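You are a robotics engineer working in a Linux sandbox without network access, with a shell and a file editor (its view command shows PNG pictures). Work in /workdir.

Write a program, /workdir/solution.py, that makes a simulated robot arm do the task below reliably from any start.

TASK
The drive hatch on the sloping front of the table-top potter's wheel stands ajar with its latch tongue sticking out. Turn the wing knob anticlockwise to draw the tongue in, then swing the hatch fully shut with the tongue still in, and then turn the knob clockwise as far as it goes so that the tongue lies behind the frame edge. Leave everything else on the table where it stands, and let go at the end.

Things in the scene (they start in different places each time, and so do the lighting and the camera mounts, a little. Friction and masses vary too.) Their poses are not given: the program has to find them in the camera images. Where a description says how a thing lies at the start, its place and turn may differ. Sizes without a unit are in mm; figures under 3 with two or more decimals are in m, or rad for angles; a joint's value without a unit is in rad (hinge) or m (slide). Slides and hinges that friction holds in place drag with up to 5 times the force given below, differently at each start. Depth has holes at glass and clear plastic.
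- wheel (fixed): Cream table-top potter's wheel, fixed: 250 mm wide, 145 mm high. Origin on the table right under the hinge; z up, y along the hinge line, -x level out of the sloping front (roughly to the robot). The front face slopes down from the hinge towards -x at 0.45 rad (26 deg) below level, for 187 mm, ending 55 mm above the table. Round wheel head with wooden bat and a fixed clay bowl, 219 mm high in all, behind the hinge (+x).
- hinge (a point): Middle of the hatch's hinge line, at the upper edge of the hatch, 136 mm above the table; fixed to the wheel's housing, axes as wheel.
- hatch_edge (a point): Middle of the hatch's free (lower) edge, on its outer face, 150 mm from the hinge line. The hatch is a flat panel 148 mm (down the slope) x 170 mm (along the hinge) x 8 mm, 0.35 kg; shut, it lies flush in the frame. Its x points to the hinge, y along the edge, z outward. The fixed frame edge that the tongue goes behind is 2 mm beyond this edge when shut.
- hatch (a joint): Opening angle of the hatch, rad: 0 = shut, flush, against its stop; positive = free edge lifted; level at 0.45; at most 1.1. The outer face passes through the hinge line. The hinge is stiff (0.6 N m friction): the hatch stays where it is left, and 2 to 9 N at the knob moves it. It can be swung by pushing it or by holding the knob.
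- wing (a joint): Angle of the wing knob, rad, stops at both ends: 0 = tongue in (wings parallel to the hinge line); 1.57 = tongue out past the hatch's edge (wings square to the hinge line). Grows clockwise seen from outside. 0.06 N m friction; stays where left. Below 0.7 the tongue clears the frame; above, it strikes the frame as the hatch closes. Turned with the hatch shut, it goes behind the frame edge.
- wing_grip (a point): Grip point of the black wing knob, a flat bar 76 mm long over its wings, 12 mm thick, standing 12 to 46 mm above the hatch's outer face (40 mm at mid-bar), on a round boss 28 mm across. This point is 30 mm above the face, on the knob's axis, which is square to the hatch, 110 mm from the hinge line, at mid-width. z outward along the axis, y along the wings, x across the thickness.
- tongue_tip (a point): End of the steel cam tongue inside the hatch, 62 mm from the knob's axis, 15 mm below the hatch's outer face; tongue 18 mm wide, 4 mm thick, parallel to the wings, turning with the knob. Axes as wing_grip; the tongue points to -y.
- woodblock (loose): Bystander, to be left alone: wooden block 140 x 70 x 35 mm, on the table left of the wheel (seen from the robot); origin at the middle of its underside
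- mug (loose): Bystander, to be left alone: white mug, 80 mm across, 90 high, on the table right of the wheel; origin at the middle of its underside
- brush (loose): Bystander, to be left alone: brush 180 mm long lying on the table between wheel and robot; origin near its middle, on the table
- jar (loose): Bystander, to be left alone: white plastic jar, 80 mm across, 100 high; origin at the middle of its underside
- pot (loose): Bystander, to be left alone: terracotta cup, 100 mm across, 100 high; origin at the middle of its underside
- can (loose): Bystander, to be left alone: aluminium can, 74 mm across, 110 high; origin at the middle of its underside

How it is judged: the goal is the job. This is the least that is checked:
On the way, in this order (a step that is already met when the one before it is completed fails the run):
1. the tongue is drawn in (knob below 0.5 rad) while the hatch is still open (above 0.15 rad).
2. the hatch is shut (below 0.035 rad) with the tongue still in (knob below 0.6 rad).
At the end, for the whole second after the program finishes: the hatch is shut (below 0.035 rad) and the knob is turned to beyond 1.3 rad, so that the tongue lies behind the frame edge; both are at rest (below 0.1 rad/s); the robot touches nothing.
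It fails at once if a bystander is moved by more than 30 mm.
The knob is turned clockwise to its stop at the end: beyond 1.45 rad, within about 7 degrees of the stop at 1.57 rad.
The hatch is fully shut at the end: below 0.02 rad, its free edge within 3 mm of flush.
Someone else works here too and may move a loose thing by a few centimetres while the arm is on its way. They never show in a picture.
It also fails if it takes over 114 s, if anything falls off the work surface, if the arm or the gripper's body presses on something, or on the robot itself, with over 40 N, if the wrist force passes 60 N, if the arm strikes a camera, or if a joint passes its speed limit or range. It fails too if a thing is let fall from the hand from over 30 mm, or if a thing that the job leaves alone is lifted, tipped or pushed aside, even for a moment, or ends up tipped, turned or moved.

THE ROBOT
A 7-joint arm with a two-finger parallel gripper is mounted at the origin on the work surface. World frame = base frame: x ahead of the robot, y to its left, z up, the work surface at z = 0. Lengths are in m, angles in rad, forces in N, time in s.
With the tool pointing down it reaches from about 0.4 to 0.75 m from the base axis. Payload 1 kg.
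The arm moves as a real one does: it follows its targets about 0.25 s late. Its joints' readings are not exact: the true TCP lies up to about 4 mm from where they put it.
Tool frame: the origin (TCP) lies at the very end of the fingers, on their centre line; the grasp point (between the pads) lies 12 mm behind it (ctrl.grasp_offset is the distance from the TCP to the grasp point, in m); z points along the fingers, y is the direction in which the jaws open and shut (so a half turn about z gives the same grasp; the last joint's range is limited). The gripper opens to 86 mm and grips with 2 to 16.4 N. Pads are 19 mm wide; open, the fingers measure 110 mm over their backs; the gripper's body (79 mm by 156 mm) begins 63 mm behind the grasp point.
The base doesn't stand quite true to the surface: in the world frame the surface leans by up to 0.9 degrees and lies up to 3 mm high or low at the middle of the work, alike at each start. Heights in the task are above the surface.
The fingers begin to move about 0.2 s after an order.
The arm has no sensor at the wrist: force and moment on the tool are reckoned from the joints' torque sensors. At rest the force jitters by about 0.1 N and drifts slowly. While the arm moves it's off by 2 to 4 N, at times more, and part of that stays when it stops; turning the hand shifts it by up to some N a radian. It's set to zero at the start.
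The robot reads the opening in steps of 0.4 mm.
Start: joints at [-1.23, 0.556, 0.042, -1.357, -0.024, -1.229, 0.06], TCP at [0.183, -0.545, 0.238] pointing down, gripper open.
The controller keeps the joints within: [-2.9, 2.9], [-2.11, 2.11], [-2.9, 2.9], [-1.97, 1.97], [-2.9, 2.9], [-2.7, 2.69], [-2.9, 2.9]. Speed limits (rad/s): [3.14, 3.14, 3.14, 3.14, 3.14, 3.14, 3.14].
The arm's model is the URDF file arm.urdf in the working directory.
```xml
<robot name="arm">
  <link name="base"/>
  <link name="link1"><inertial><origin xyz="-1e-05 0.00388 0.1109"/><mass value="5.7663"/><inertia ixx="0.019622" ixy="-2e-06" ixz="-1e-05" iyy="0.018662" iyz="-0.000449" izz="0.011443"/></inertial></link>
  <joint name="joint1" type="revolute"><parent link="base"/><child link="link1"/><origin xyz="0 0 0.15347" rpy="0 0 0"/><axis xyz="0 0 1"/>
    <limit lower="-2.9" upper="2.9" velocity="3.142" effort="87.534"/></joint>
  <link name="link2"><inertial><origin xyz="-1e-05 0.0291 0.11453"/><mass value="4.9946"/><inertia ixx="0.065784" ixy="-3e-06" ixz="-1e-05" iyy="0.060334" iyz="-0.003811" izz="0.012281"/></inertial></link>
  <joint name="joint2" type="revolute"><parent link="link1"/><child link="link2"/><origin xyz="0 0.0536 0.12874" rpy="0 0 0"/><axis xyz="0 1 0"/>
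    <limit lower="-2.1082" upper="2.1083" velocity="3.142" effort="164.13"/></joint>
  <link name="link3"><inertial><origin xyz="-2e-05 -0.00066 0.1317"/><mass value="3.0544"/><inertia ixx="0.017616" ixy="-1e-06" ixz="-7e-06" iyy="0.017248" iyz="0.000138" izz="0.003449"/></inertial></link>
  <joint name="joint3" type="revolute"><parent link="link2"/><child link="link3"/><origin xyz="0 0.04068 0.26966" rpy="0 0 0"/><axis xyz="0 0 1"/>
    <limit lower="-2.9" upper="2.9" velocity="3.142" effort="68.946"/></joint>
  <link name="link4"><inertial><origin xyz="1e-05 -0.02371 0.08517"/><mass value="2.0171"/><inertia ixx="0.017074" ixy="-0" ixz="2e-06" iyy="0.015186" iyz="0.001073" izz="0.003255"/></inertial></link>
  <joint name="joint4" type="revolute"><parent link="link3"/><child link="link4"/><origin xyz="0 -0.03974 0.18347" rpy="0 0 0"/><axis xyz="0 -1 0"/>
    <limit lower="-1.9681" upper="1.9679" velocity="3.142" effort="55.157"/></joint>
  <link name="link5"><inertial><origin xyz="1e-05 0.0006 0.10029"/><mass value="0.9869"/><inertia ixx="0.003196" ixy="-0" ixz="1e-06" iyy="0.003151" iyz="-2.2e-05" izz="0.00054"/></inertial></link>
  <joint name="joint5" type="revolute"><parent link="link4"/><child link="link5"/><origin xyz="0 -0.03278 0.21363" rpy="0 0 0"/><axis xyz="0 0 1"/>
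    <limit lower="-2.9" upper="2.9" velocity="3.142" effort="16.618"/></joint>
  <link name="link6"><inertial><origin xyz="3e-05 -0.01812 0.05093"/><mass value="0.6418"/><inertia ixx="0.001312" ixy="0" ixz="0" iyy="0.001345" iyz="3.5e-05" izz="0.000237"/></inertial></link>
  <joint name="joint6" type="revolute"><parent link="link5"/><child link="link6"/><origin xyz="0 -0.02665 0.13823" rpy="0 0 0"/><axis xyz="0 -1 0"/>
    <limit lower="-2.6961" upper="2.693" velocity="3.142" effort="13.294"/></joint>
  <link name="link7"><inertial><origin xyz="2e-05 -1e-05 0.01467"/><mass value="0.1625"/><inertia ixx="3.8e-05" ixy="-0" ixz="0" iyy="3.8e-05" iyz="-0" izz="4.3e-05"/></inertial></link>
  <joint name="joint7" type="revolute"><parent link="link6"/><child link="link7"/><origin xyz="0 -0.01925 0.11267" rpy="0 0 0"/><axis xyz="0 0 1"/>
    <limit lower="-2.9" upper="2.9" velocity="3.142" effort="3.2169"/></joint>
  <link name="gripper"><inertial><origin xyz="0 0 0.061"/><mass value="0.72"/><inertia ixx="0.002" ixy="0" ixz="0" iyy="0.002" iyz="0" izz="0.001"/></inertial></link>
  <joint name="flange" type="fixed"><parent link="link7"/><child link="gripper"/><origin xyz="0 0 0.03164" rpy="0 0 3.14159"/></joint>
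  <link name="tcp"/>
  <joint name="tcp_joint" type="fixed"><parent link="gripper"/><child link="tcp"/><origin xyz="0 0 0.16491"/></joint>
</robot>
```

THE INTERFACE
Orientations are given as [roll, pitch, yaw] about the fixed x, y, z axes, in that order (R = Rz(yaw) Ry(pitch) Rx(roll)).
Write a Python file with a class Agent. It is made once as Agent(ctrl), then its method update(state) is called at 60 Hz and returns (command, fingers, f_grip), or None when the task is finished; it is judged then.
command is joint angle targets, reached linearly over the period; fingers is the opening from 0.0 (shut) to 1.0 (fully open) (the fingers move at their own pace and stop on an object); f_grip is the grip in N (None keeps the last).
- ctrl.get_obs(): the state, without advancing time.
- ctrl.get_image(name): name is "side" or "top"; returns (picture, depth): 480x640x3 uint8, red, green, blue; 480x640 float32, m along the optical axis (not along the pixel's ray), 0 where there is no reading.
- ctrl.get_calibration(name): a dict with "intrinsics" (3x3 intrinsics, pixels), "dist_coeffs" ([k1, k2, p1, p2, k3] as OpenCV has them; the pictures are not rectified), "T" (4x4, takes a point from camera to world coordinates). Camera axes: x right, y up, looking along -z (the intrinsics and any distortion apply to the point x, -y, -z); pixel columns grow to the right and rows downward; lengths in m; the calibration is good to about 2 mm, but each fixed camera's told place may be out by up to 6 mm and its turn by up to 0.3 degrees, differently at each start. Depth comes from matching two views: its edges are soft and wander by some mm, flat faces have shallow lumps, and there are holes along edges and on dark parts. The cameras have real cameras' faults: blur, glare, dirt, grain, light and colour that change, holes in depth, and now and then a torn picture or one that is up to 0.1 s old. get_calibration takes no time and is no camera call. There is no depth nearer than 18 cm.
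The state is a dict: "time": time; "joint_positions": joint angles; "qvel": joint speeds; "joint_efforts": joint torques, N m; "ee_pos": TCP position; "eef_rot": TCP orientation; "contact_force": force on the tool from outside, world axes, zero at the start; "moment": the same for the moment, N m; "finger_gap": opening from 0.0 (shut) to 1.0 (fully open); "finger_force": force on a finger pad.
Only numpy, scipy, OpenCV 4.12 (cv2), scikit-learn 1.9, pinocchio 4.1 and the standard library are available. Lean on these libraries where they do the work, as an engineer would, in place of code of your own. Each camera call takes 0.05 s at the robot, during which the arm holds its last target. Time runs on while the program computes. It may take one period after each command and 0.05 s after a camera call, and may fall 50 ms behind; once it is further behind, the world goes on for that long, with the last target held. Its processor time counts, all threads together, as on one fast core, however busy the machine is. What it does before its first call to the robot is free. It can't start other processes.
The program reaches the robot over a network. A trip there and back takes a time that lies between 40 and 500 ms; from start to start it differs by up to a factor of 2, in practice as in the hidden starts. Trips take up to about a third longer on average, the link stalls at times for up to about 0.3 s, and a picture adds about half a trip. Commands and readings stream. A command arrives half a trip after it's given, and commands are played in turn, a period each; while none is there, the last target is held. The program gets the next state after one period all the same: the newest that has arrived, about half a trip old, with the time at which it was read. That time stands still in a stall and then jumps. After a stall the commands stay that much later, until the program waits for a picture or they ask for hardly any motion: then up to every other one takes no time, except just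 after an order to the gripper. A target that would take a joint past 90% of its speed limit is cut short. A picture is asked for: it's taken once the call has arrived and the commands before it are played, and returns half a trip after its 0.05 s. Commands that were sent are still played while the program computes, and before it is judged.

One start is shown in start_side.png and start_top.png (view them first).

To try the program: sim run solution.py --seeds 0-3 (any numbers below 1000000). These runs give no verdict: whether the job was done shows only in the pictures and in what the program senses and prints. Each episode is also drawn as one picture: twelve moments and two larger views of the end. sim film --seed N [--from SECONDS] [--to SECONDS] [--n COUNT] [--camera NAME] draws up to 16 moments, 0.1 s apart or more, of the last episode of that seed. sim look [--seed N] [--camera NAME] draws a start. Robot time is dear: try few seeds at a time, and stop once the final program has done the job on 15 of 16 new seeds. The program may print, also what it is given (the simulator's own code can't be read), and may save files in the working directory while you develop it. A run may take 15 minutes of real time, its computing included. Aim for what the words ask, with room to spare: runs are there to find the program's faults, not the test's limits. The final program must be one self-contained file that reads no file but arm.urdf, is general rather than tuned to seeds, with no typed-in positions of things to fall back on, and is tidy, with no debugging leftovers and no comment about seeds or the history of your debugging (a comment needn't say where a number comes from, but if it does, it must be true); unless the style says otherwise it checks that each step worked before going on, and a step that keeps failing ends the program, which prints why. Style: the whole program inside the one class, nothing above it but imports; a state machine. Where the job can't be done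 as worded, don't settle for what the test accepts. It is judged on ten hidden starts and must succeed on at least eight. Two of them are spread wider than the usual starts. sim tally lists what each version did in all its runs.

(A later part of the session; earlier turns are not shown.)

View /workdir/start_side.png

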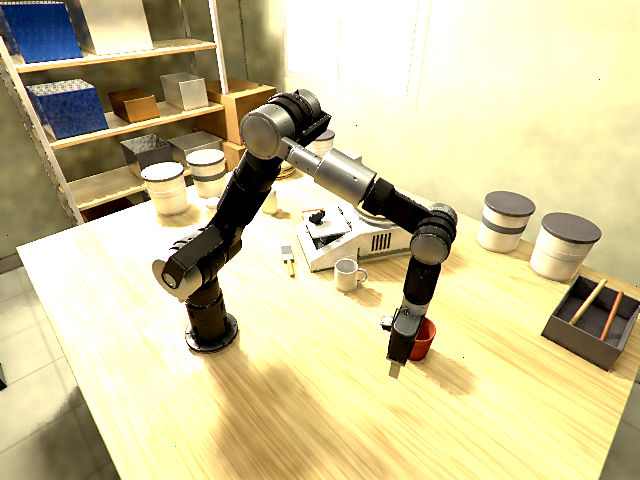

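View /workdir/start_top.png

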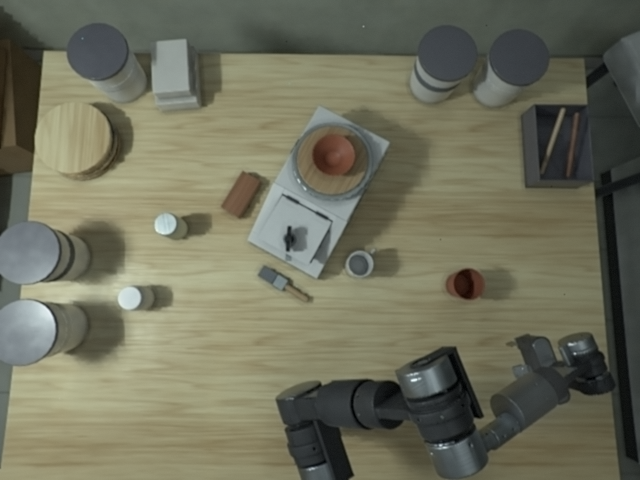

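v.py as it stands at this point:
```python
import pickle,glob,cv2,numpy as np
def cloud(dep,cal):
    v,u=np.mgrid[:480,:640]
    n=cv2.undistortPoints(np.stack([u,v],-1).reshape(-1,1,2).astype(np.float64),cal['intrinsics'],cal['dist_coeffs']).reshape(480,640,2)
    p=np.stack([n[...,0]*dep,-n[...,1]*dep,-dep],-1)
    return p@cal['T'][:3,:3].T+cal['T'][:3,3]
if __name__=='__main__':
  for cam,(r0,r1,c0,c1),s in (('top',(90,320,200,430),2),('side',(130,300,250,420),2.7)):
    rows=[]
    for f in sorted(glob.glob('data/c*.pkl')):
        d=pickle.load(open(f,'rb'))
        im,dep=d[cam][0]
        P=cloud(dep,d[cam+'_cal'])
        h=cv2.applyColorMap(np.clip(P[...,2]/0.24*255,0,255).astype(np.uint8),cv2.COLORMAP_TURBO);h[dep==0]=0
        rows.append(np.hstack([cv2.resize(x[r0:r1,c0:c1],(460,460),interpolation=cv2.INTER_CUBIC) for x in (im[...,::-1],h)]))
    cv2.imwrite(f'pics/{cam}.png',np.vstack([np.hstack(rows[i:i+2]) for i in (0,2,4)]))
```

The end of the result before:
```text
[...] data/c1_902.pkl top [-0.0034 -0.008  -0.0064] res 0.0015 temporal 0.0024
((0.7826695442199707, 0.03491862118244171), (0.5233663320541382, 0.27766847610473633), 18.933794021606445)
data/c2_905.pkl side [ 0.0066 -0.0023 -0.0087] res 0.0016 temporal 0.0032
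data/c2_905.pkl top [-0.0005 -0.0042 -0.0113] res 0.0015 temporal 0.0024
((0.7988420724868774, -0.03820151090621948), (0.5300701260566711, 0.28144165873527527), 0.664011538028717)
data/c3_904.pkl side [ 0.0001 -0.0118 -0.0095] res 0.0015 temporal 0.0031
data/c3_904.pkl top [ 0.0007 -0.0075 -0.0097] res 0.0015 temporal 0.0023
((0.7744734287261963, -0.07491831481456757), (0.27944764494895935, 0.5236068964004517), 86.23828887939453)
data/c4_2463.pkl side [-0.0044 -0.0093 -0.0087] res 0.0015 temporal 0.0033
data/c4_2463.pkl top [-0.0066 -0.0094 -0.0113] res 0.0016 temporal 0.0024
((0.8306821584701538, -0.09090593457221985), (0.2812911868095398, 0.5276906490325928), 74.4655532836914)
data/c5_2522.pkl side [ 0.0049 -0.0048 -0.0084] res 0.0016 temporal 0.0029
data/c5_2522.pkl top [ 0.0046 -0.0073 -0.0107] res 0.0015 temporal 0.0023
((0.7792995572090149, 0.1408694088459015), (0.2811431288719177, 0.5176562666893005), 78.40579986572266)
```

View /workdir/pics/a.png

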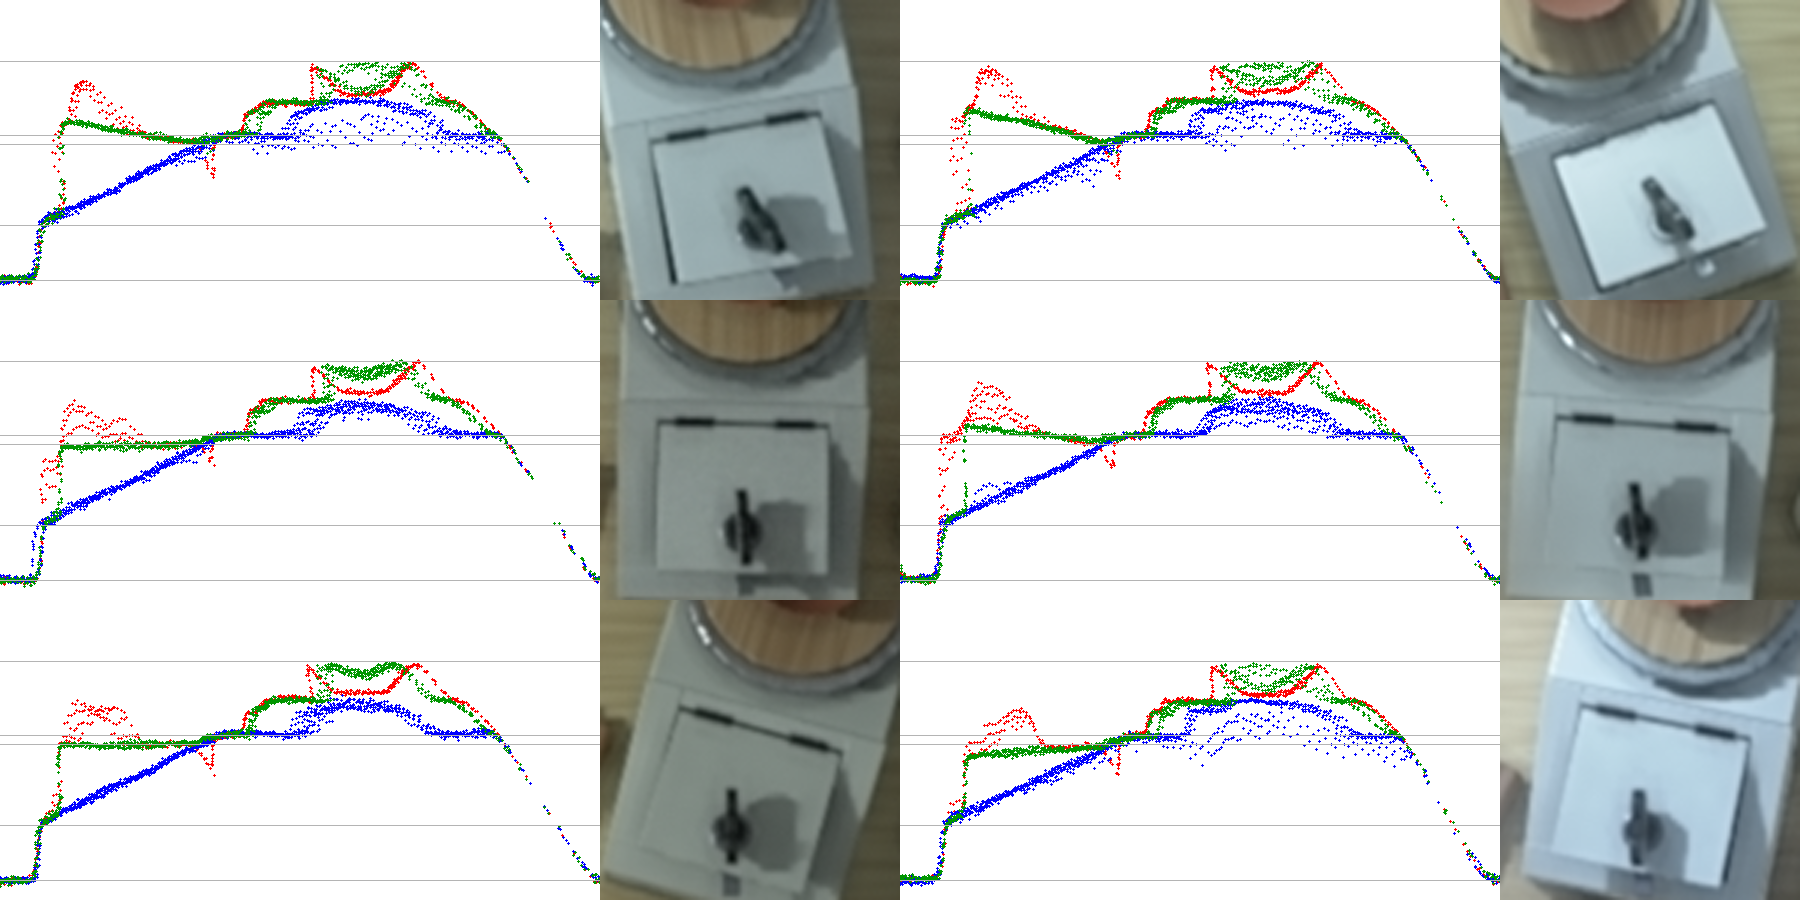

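```bash
cd /workdir; for s in 6 7 8 9 10 11 12 13 14 15 16 17; do sim look --seed $s --camera top; done; ls pics
cat > reach.py <<'E'
import pinocchio as pin, numpy as np
from scipy.optimize import least_squares
from scipy.spatial.transform import Rotation as Ro
m=pin.buildModelFromUrdf('arm.urdf');d=m.createData();f=m.getFrameId('tcp')
def fk(q):
    pin.framesForwardKinematics(m,d,q);return d.oMf[f].copy()
def pose(hx,hy,yaw,h,w,t):
    R=Ro.from_euler('z',yaw)*Ro.from_euler('y',h-.45)
    p=np.array([hx,hy,.136])+R.apply([-.11,0,.03])
    Rt=R*Ro.from_euler('z',np.pi/2-w)*Ro.from_euler('y',t)*Ro.from_euler('y',np.pi)
    return pin.SE3(Rt.as_matrix(),p+Rt.apply([0,0,.0115]))
def ik(T,q0):
    def r(q):
        e=pin.log6(fk(q).actInv(T)).vector
        return np.r_[e[:3]*100,e[3:]*30,.02*q[2],.02*q[4],.3*max(0,-1.85-q[3])*10]
    s=least_squares(r,q0,bounds=(m.lowerPositionLimit+.02,m.upperPositionLimit-.02));return s.x,np.linalg.norm(s.fun[:3])*10
if __name__=='__main__':
  q0=np.array([0,.5,0,-1.5,0,-1.1,0.])
  print(fk(q0))
  for hx in (.72,.68,.64,.60):
    for yaw in(-.45,0,.45):
      for t in (0,.4,-.4):
        q,e=ik(pose(hx,0,yaw,0,.2,t),q0);print(hx,yaw,t,q.round(2),round(e,1))
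E
python reach.py
```

```text
picture: /workdir/pics/look_1.png
picture: /workdir/pics/look_2.png
picture: /workdir/pics/look_3.png
picture: /workdir/pics/look_4.png
picture: /workdir/pics/look_5.png
picture: /workdir/pics/look_6.png
picture: /workdir/pics/look_7.png
picture: /workdir/pics/look_8.png
picture: /workdir/pics/look_9.png
picture: /workdir/pics/look_10.png
picture: /workdir/pics/look_11.png
picture: /workdir/pics/look_12.png
a.png
look_1.png
look_10.png
look_11.png
look_12.png
look_2.png
look_3.png
look_4.png
look_5.png
look_6.png
look_7.png
look_8.png
look_9.png
side.png
top.png
  R =
   0.999135 2.65129e-06   0.0415807
2.65359e-06          -1           0
  0.0415807 1.10338e-07   -0.999135
  p = 0.550045 -0.02414 0.224491

0.72 -0.45 0 [ 0.47  0.76 -0.34 -1.7  -0.16 -0.37  2.62] 0.0
0.72 -0.45 0.4 [ 0.54  0.93 -0.35 -1.38 -0.32 -0.91  2.84] 0.0
0.72 -0.45 -0.4 [ 0.02  0.62 -0.04 -1.85  1.35 -0.17  0.83] 0.0
0.72 0 0 [ 0.08  0.61 -0.04 -1.85  0.   -0.23  1.82] 0.0
0.72 0 0.4 [ 0.56  0.86 -0.49 -1.67 -0.25 -0.45  2.34] 0.0
0.72 0 -0.4 [-0.48  0.61  0.36 -1.85  0.81 -0.41  0.76] 0.0
0.72 0.45 0 [-0.36  0.6   0.28 -1.78  0.22 -0.41  0.98] 0.0
0.72 0.45 0.4 [ 0.31  0.74 -0.35 -1.8  -0.08 -0.16  1.58] 0.0
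0.72 0.45 -0.4 [-0.59  0.75  0.39 -1.55  0.52 -0.86  0.58] 0.0
0.68 -0.45 0 [ 0.53  0.72 -0.38 -1.82 -0.15 -0.3   2.64] 0.0
0.68 -0.45 0.4 [ 0.59  0.88 -0.37 -1.52 -0.33 -0.85  2.88] 0.0
0.68 -0.45 -0.4 [ 0.44  0.8  -0.71 -1.85  1.76 -0.59  0.63] 0.0
0.68 0 0 [ 0.25  0.63 -0.3  -1.85  0.59 -0.27  1.28] 0.0
0.68 0 0.4 [ 0.63  0.83 -0.55 -1.78 -0.23 -0.39  2.35] 0.0
0.68 0 -0.4 [-0.21  0.62 -0.08 -1.85  1.2  -0.61  0.4 ] 0.0
0.68 0.45 0 [-0.3   0.56  0.16 -1.85  0.45 -0.4   0.76] 0.0
0.68 0.45 0.4 [ 0.39  0.73 -0.46 -1.85  0.34 -0.15  1.19] 0.0
0.68 0.45 -0.4 [-0.63  0.69  0.39 -1.67  0.56 -0.82  0.51] 0.0
0.64 -0.45 0 [ 0.69  0.76 -0.58 -1.85  0.28 -0.29  2.27] 0.0
0.64 -0.45 0.4 [ 0.68  0.86 -0.45 -1.63 -0.28 -0.78  2.88] 0.0
0.64 -0.45 -0.4 [ 0.69  1.23 -1.32 -1.92  2.02 -1.18  0.72] 0.2
0.64 0 0 [ 0.49  0.75 -0.72 -1.85  1.23 -0.48  0.73] 0.0
0.64 0 0.4 [ 0.75  0.86 -0.68 -1.85  0.03 -0.34  2.15] 0.0
0.64 0 -0.4 [ 0.14  0.8  -0.68 -1.85  1.53 -0.97  0.19] 0.0
0.64 0.45 0 [-0.08  0.59 -0.2  -1.85  0.88 -0.51  0.36] 0.0
0.64 0.45 0.4 [ 0.54  0.81 -0.75 -1.85  1.15 -0.3   0.44] 0.0
0.64 0.45 -0.4 [-0.67  0.64  0.38 -1.79  0.61 -0.79  0.42] 0.0
0.6 -0.45 0 [ 0.87  0.9  -0.91 -1.85  0.99 -0.44  1.67] 0.0
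0.6 -0.45 0.4 [ 0.77  0.84 -0.51 -1.74 -0.23 -0.72  2.88] 0.0
0.6 -0.45 -0.4 [ 0.7   1.2  -1.33 -1.95  1.94 -1.19  0.74] 14.9
0.6 0 0 [ 0.69  1.2  -1.35 -1.91  1.73 -1.09  0.46] 0.2
0.6 0 0.4 [ 0.91  1.01 -0.97 -1.85  0.74 -0.42  1.54] 0.0
0.6 0 -0.4 [ 0.35  1.25 -1.32 -1.91  1.87 -1.62  0.13] 0.2
0.6 0.45 0 [ 0.22  0.75 -0.73 -1.85  1.31 -0.8   0.  ] 0.0
0.6 0.45 0.4 [ 0.72  1.23 -1.35 -1.91  1.75 -0.89  0.08] 0.2
0.6 0.45 -0.4 [-0.59  0.61  0.21 -1.85  0.75 -0.83  0.25] 0.0
```

```bash
cd /workdir; python -c "
import cv2,numpy as np
I=[cv2.imread(f'pics/look_{i}.png') for i in range(1,13)];print(I[0].shape)
I=[cv2.resize(i,(640,480))[30:400,100:560] for i in I]
cv2.imwrite('pics/a.png',np.vstack([np.hstack(I[i:i+4]) for i in (0,4,8)]))"
```

View /workdir/pics/a.png

```text
(480, 640, 3)
```

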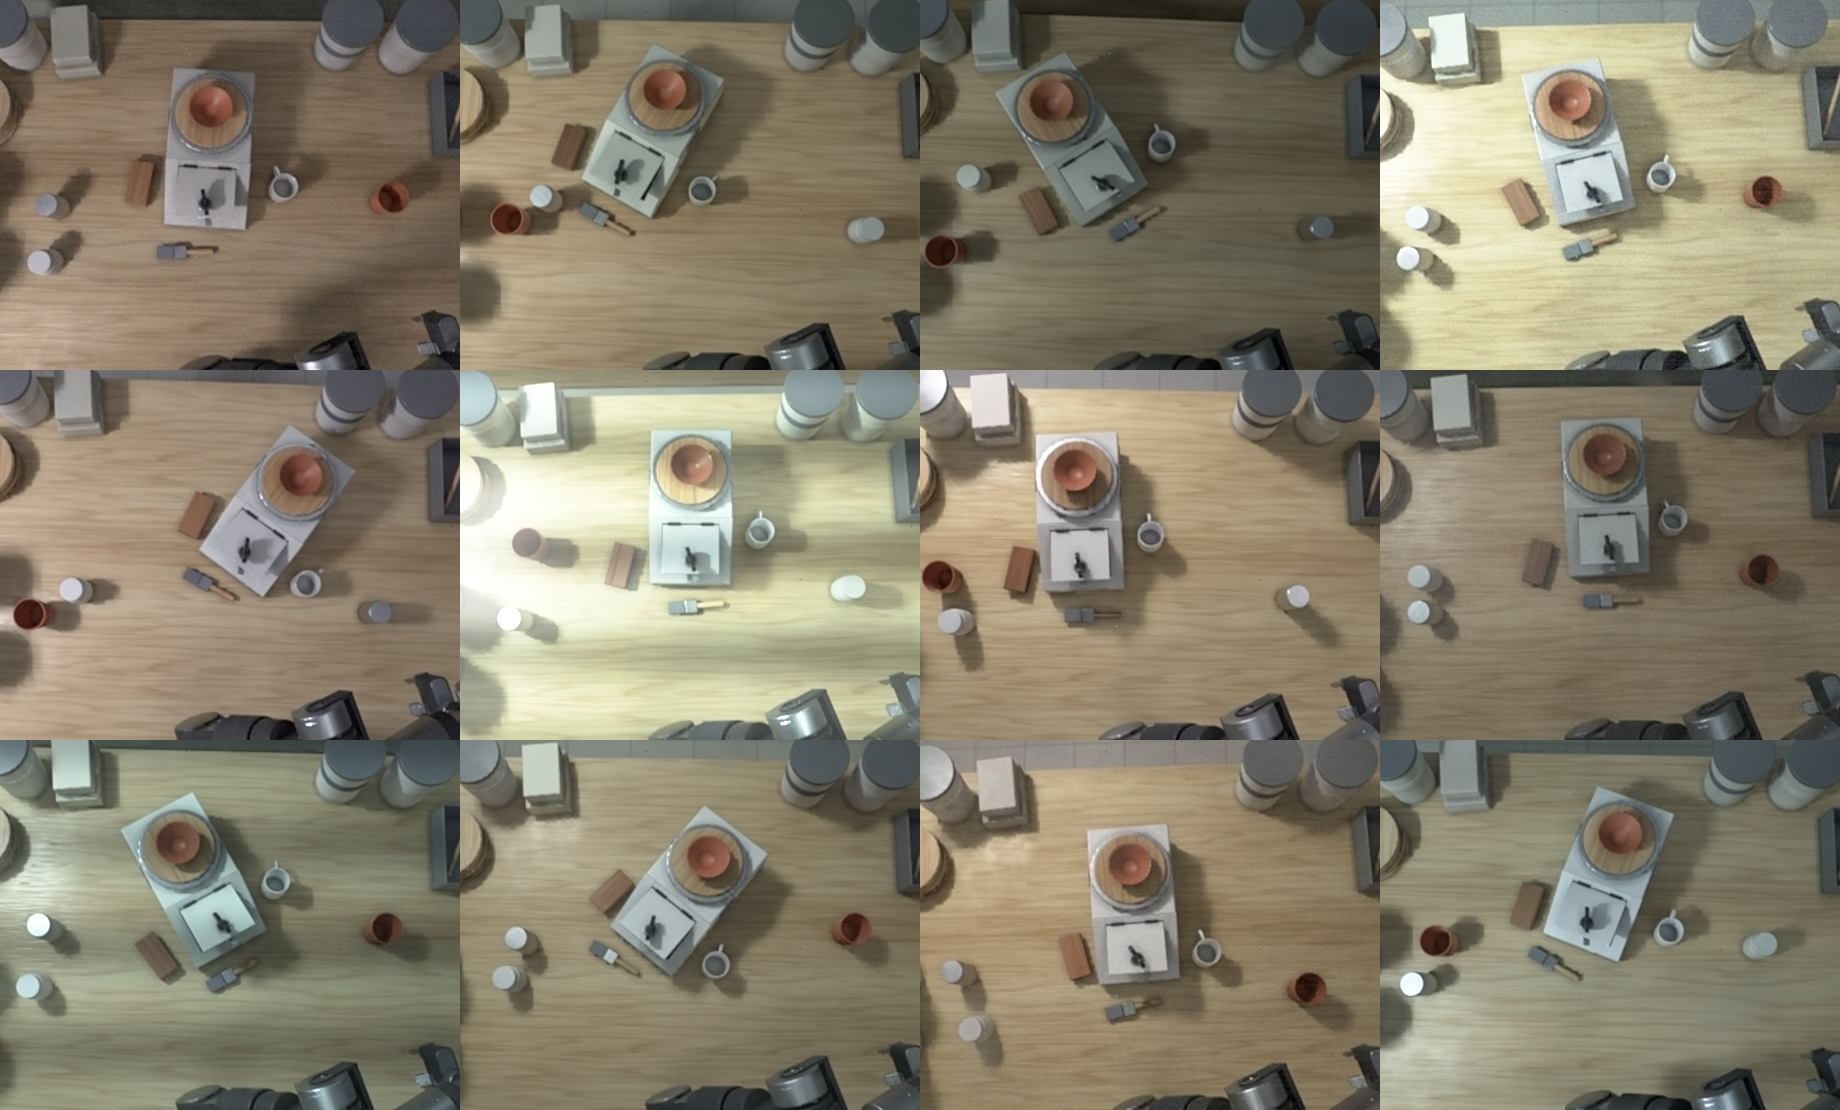

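```bash
cd /workdir; cat > vis.py <<'E'
import warnings

import cv2
import numpy as np
import pinocchio as pin
from scipy.optimize import least_squares, minimize
from scipy.spatial.transform import Rotation
from scipy.special import expit


class Agent:
    # Wheel, hatch and knob (m, rad).
    SLOPE = 0.45
    HINGE_HEIGHT = 0.136
    HOUSING_HEIGHT = 0.145
    HOUSING_WIDTH = 0.250
    FRONT_LENGTH = 0.187
    HATCH_LENGTH = 0.150
    HATCH_WIDTH = 0.170
    KNOB_RADIUS = 0.110
    GRIP_HEIGHT = 0.030
    WING_STOP = 1.57

    # ------------------------------------------------------------ geometry

    @staticmethod
    def frame(axis="z", angle=0.0, at=(0.0, 0.0, 0.0)):
        return pin.SE3(pin.utils.rotate(axis, float(angle)), np.array(at, float))

    def hatch_frame(self, wheel, hatch):
        """On the hinge line: x up the hatch's face, y along the hinge, z outward."""
        return wheel * self.frame("y", hatch - self.SLOPE, (0, 0, self.HINGE_HEIGHT))

    def knob_frame(self, wheel, hatch, wing):
        """At the grip point: x across the bar, y along it, z outward."""
        grip = self.frame("z", -wing, (-self.KNOB_RADIUS, 0, self.GRIP_HEIGHT))
        return self.hatch_frame(wheel, hatch) * grip

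    # ---------------------------------------------------------- perception

    def back_project(self, depth):
        rows, cols = np.nonzero(depth > 0)
        pixels = np.column_stack([cols, rows]).astype(float)[:, None]
        rays = cv2.undistortPoints(pixels, self.camera["intrinsics"], self.camera["dist_coeffs"])[:, 0]
        local = np.column_stack([rays[:, 0], -rays[:, 1], -np.ones(len(rays))]) * depth[rows, cols, None]
        return local @ self.camera["T"][:3, :3].T + self.camera["T"][:3, 3]

    def project(self, pose, points):
        """Pixels of points given in the frame `pose`."""
        to_camera = np.linalg.inv(self.camera["T"]) @ pose.homogeneous
        local = (points @ to_camera[:3, :3].T + to_camera[:3, 3]) * (1, -1, -1)
        zero = np.zeros(3)
        return cv2.projectPoints(local, zero, zero, self.camera["intrinsics"], self.camera["dist_coeffs"])[0][:, 0]

    def merge(self, shots):
        """Median grey picture and point cloud, which rejects a torn shot."""
        grey = np.median([cv2.cvtColor(rgb, cv2.COLOR_RGB2GRAY) for rgb, _ in shots], axis=0)
        depths = np.ma.masked_equal([depth for _, depth in shots], 0)
        return grey.astype(np.float32), self.back_project(np.ma.median(depths, axis=0).filled(0))

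    def fit_table(self, cloud):
        """Frame on the work surface, under or over the base."""
        near = cloud[(abs(cloud[:, 2]) < 0.03) & (np.hypot(cloud[:, 0], cloud[:, 1]) < 0.9)][::10]
        terms = np.column_stack([near[:, :2], np.ones(len(near))])
        a, b, c = least_squares(lambda p: terms @ p - near[:, 2], np.zeros(3), loss="cauchy", f_scale=0.002).x
        return pin.SE3(Rotation.from_rotvec([b, -a, 0]).as_matrix(), np.array([0, 0, c]))

    def wheel_height(self, x, y, hatch, soft=0.002):
        """Height map of the wheel's front part in the wheel's frame, with soft edges."""
        front = self.FRONT_LENGTH * np.cos(self.SLOPE)
        housing = np.minimum(self.HINGE_HEIGHT + x * np.tan(self.SLOPE), self.HOUSING_HEIGHT)
        housing = housing * expit((x + front) / soft) * expit((self.HOUSING_WIDTH / 2 - abs(y)) / soft)
        edge = self.HATCH_LENGTH * np.cos(hatch - self.SLOPE)
        panel = self.HINGE_HEIGHT - x * np.tan(hatch - self.SLOPE)
        cover = expit((x + edge) / soft) * expit(-x / soft) * expit((self.HATCH_WIDTH / 2 - abs(y)) / soft)
        return housing + cover * (panel - housing)

    def search_wheel(self, points):
        """Rough x, y and yaw of the wheel, by matching its height map over the table."""
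        cell, corner, size, half = 0.008, np.array([0.0, -0.8]), 200, 28
        index = np.floor((points[:, :2] - corner) / cell).astype(int)
        inside = ((index >= 0) & (index < size)).all(axis=1)
        heights = np.zeros((size, size), np.float32)
        np.maximum.at(heights, tuple(index[inside].T), np.clip(points[inside, 2], 0, 0.25))
        heights = cv2.medianBlur(heights, 3)
        u, v = np.mgrid[-half:half + 1, -half:half + 1] * cell
        matches = []
        for yaw in np.arange(-1.5, 1.51, 0.075):
            x, y = u * np.cos(yaw) + v * np.sin(yaw), v * np.cos(yaw) - u * np.sin(yaw)
            template = self.wheel_height(x, y, self.SLOPE).astype(np.float32)
            mask = ((x > -0.2) & (x < 0.15) & (abs(y) < 0.155)).astype(np.float32)
            cost = cv2.matchTemplate(heights, template, cv2.TM_SQDIFF, mask=mask) / mask.sum()
            least, _, (col, row), _ = cv2.minMaxLoc(cost)
            matches.append((least, *(corner + (np.array([row, col]) + half + 0.5) * cell), yaw))
        return np.array(min(matches)[1:])

    def fit_wheel(self, points, place):
        """Refine x, y and yaw and find the hatch angle; also gives the share of points that fit."""
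        def local(p, pts):
            return (pts[:, :2] - p[:2]) @ pin.utils.rotate("z", p[2])[:2, :2]

        def misfit(p, pts, soft):
            return self.wheel_height(*local(p, pts).T, p[3], soft) - pts[:, 2]

        params = np.append(place, self.SLOPE)
        for soft, scale in ((0.008, 0.02), (0.004, 0.008), (0.002, 0.003)):
            x, y = local(params, points).T
            front = (x > -0.2) & (x < 0.03) & (abs(y) < 0.155)
            flanks = (x > 0) & (x < 0.25) & (abs(abs(y) - self.HOUSING_WIDTH / 2) < 0.02)
            knob = (abs(x + self.KNOB_RADIUS) < 0.05) & (abs(y) < 0.045)
            chosen = points[(front | flanks) & ~knob]
            fit = least_squares(misfit, params, args=(chosen, soft), loss="cauchy", f_scale=scale,
                                x_scale=(0.01, 0.01, 0.05, 0.1), max_nfev=30)
            params = fit.x
        return params, np.mean(abs(fit.fun) < 0.006)

    def fit_knob(self, grey, wheel, hatch):
        """Match the knob's dark outline; gives its offset in the hatch's plane, its angle and the match."""
        turn = np.linspace(0, 2 * np.pi, 12, endpoint=False)
        boss = np.array([(0.014 * np.cos(a), 0.014 * np.sin(a), z) for a in turn for z in (0, 0.012)])
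        bar = np.array([(x, y, z) for x in (-0.006, 0.006) for y in (-0.038, 0.038) for z in (0.016, 0.043)])
        solids = [solid - (0, 0, self.GRIP_HEIGHT) for solid in (boss, bar)]
        half, zoom = 22, 4
        size = 2 * half + 1
        middle = self.project(self.knob_frame(wheel, hatch, 0), np.zeros((1, 3)))[0]
        patch = cv2.getRectSubPix(grey, (size, size), tuple(middle))

        def draw(pose, solids):
            canvas = np.zeros((size * zoom, size * zoom), np.uint8)
            for solid in solids:
                pixels = (self.project(pose, solid) - middle + half + 0.5) * zoom - 0.5
                cv2.fillConvexPoly(canvas, cv2.convexHull(np.rint(pixels * 16).astype(np.int32)), 255, cv2.LINE_8, 4)
            return cv2.resize(canvas, (size, size), interpolation=cv2.INTER_AREA).astype(np.float32)

        face = np.array([(x, y, 0) for x in (-0.155, -0.04) for y in (-0.06, 0.06)])
        region = draw(self.hatch_frame(wheel, hatch), [face]) > 0
        # Clipping the bright side keeps the knob's shadow from drawing the fit towards it.
        darkness = -np.minimum(patch, 0.75 * np.percentile(patch[region], 70))[region]

        def mismatch(p):
            pose = self.knob_frame(wheel, hatch, 0) * self.frame("z", -p[2], (p[0], p[1], 0))
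            outline = cv2.GaussianBlur(draw(pose, solids), (0, 0), 1.0)
            return -np.corrcoef(outline[region], darkness)[0, 1]

        start = min((np.array([0, 0, wing]) for wing in np.arange(-0.2, 1.9, 0.15)), key=mismatch)
        simplex = np.vstack([start, start + np.diag([0.005, 0.005, 0.15])])
        fit = minimize(mismatch, start, method="Nelder-Mead",
                       options={"initial_simplex": simplex, "xatol": 1e-3, "fatol": 1e-4, "maxfev": 200})
        return fit.x[:2], fit.x[2], -fit.fun
E
cat > tv.py <<'E'
import pickle,glob,time,numpy as np,cv2
from vis import Agent
a=Agent();ims=[]
for f in sorted(glob.glob('data/c*.pkl')):
    d=pickle.load(open(f,'rb'));a.camera=d['top_cal']
    for sh in (d['top'][:3],d['top'][3:]):
        t=time.time()
        g,c=a.merge(sh);T=a.fit_table(c);p=(c-T.translation)@T.rotation
        pl=a.search_wheel(p);pa,sh=a.fit_wheel(p,pl)
        W=T*a.frame('z',pa[2],(pa[0],pa[1],0))
        o,w,s=a.fit_knob(g,W,pa[3])
        print(f,pl.round(3),pa.round(4),round(sh,2),(o*1000).round(1),round(w,3),round(s,2),round(time.time()-t,2))
    W=W*a.frame(at=(o[0],o[1],0))
    im=cv2.resize(d['top'][0][0][...,::-1],None,fx=5,fy=5,interpolation=cv2.INTER_CUBIC)
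    def poly(P,pts,c): cv2.polylines(im,[np.rint(a.project(P,np.array(pts,float))*5+2).astype(np.int32)],True,c)
    poly(a.hatch_frame(W,pa[3]),[(0,-.085,0),(0,.085,0),(-.15,.085,0),(-.15,-.085,0)],(0,0,255))
    poly(a.hatch_frame(W,0),[(0.02,-.125,0),(0.02,.125,0),(-.187,.125,0),(-.187,-.125,0)],(0,255,0))
    poly(a.knob_frame(W,pa[3],w),[(-.006,-.038,.012),(.006,-.038,.012),(.006,.038,.012),(-.006,.038,.012)],(0,255,255))
    u,v=(a.project(a.hatch_frame(W,0),np.array([[-.08,0,0]]))[0]*5).astype(int)
    ims.append(im[v-280:v+280,u-300:u+300])
cv2.imwrite('pics/a.png',np.vstack([np.hstack(ims[:3]),np.hstack(ims[3:6])]))
E
python tv.py
```

View /workdir/pics/a.png

```text
data/c0_907.pkl [ 0.692 -0.124  0.225] [ 0.6976 -0.118   0.2011  0.597 ] 0.74 [-0.5 -0.1] 1.175 0.85 0.28
data/c0_907.pkl [ 0.692 -0.116  0.225] [ 0.6988 -0.1167  0.2041  0.5938] 0.72 [-2.  -0.9] 1.171 0.86 0.25
data/c1_902.pkl [0.692 0.012 0.3  ] [0.6939 0.0133 0.3387 0.6955] 0.75 [-5.9  2.8] 1.368 0.79 0.27
data/c1_902.pkl [0.692 0.012 0.3  ] [0.6935 0.0134 0.3342 0.6966] 0.73 [-4.7  2.6] 1.382 0.78 0.23
data/c2_905.pkl [ 0.7   -0.036 -0.   ] [ 0.7068 -0.0344 -0.0013  0.4216] 0.76 [-0.4 -1.9] 1.457 0.77 0.26
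data/c2_905.pkl [ 0.7   -0.036 -0.   ] [ 0.7074 -0.0341 -0.0044  0.4241] 0.72 [-1.  -2.3] 1.453 0.78 0.23
data/c3_904.pkl [ 0.676 -0.06  -0.075] [ 0.6827 -0.0633 -0.0771  0.582 ] 0.74 [-0.4 -0.1] 1.379 0.83 0.3
data/c3_904.pkl [ 0.676 -0.06  -0.075] [ 0.6829 -0.0619 -0.0784  0.5884] 0.73 [-1.  -1.9] 1.395 0.84 0.23
data/c4_2463.pkl [ 0.732 -0.068 -0.3  ] [ 0.7377 -0.0697 -0.2755  0.4334] 0.75 [-2.  -1.2] 1.27 0.83 0.26
data/c4_2463.pkl [ 0.732 -0.068 -0.3  ] [ 0.7387 -0.0697 -0.2651  0.4335] 0.72 [-2.5 -0.5] 1.299 0.85 0.24
data/c5_2522.pkl [ 0.684  0.148 -0.225] [ 0.6897  0.1483 -0.2163  0.3528] 0.75 [-5.9 -5.2] 1.321 0.79 0.29
data/c5_2522.pkl [ 0.684  0.148 -0.225] [ 0.6896  0.1482 -0.2167  0.3481] 0.73 [-4.2 -4.3] 1.309 0.8 0.28
```

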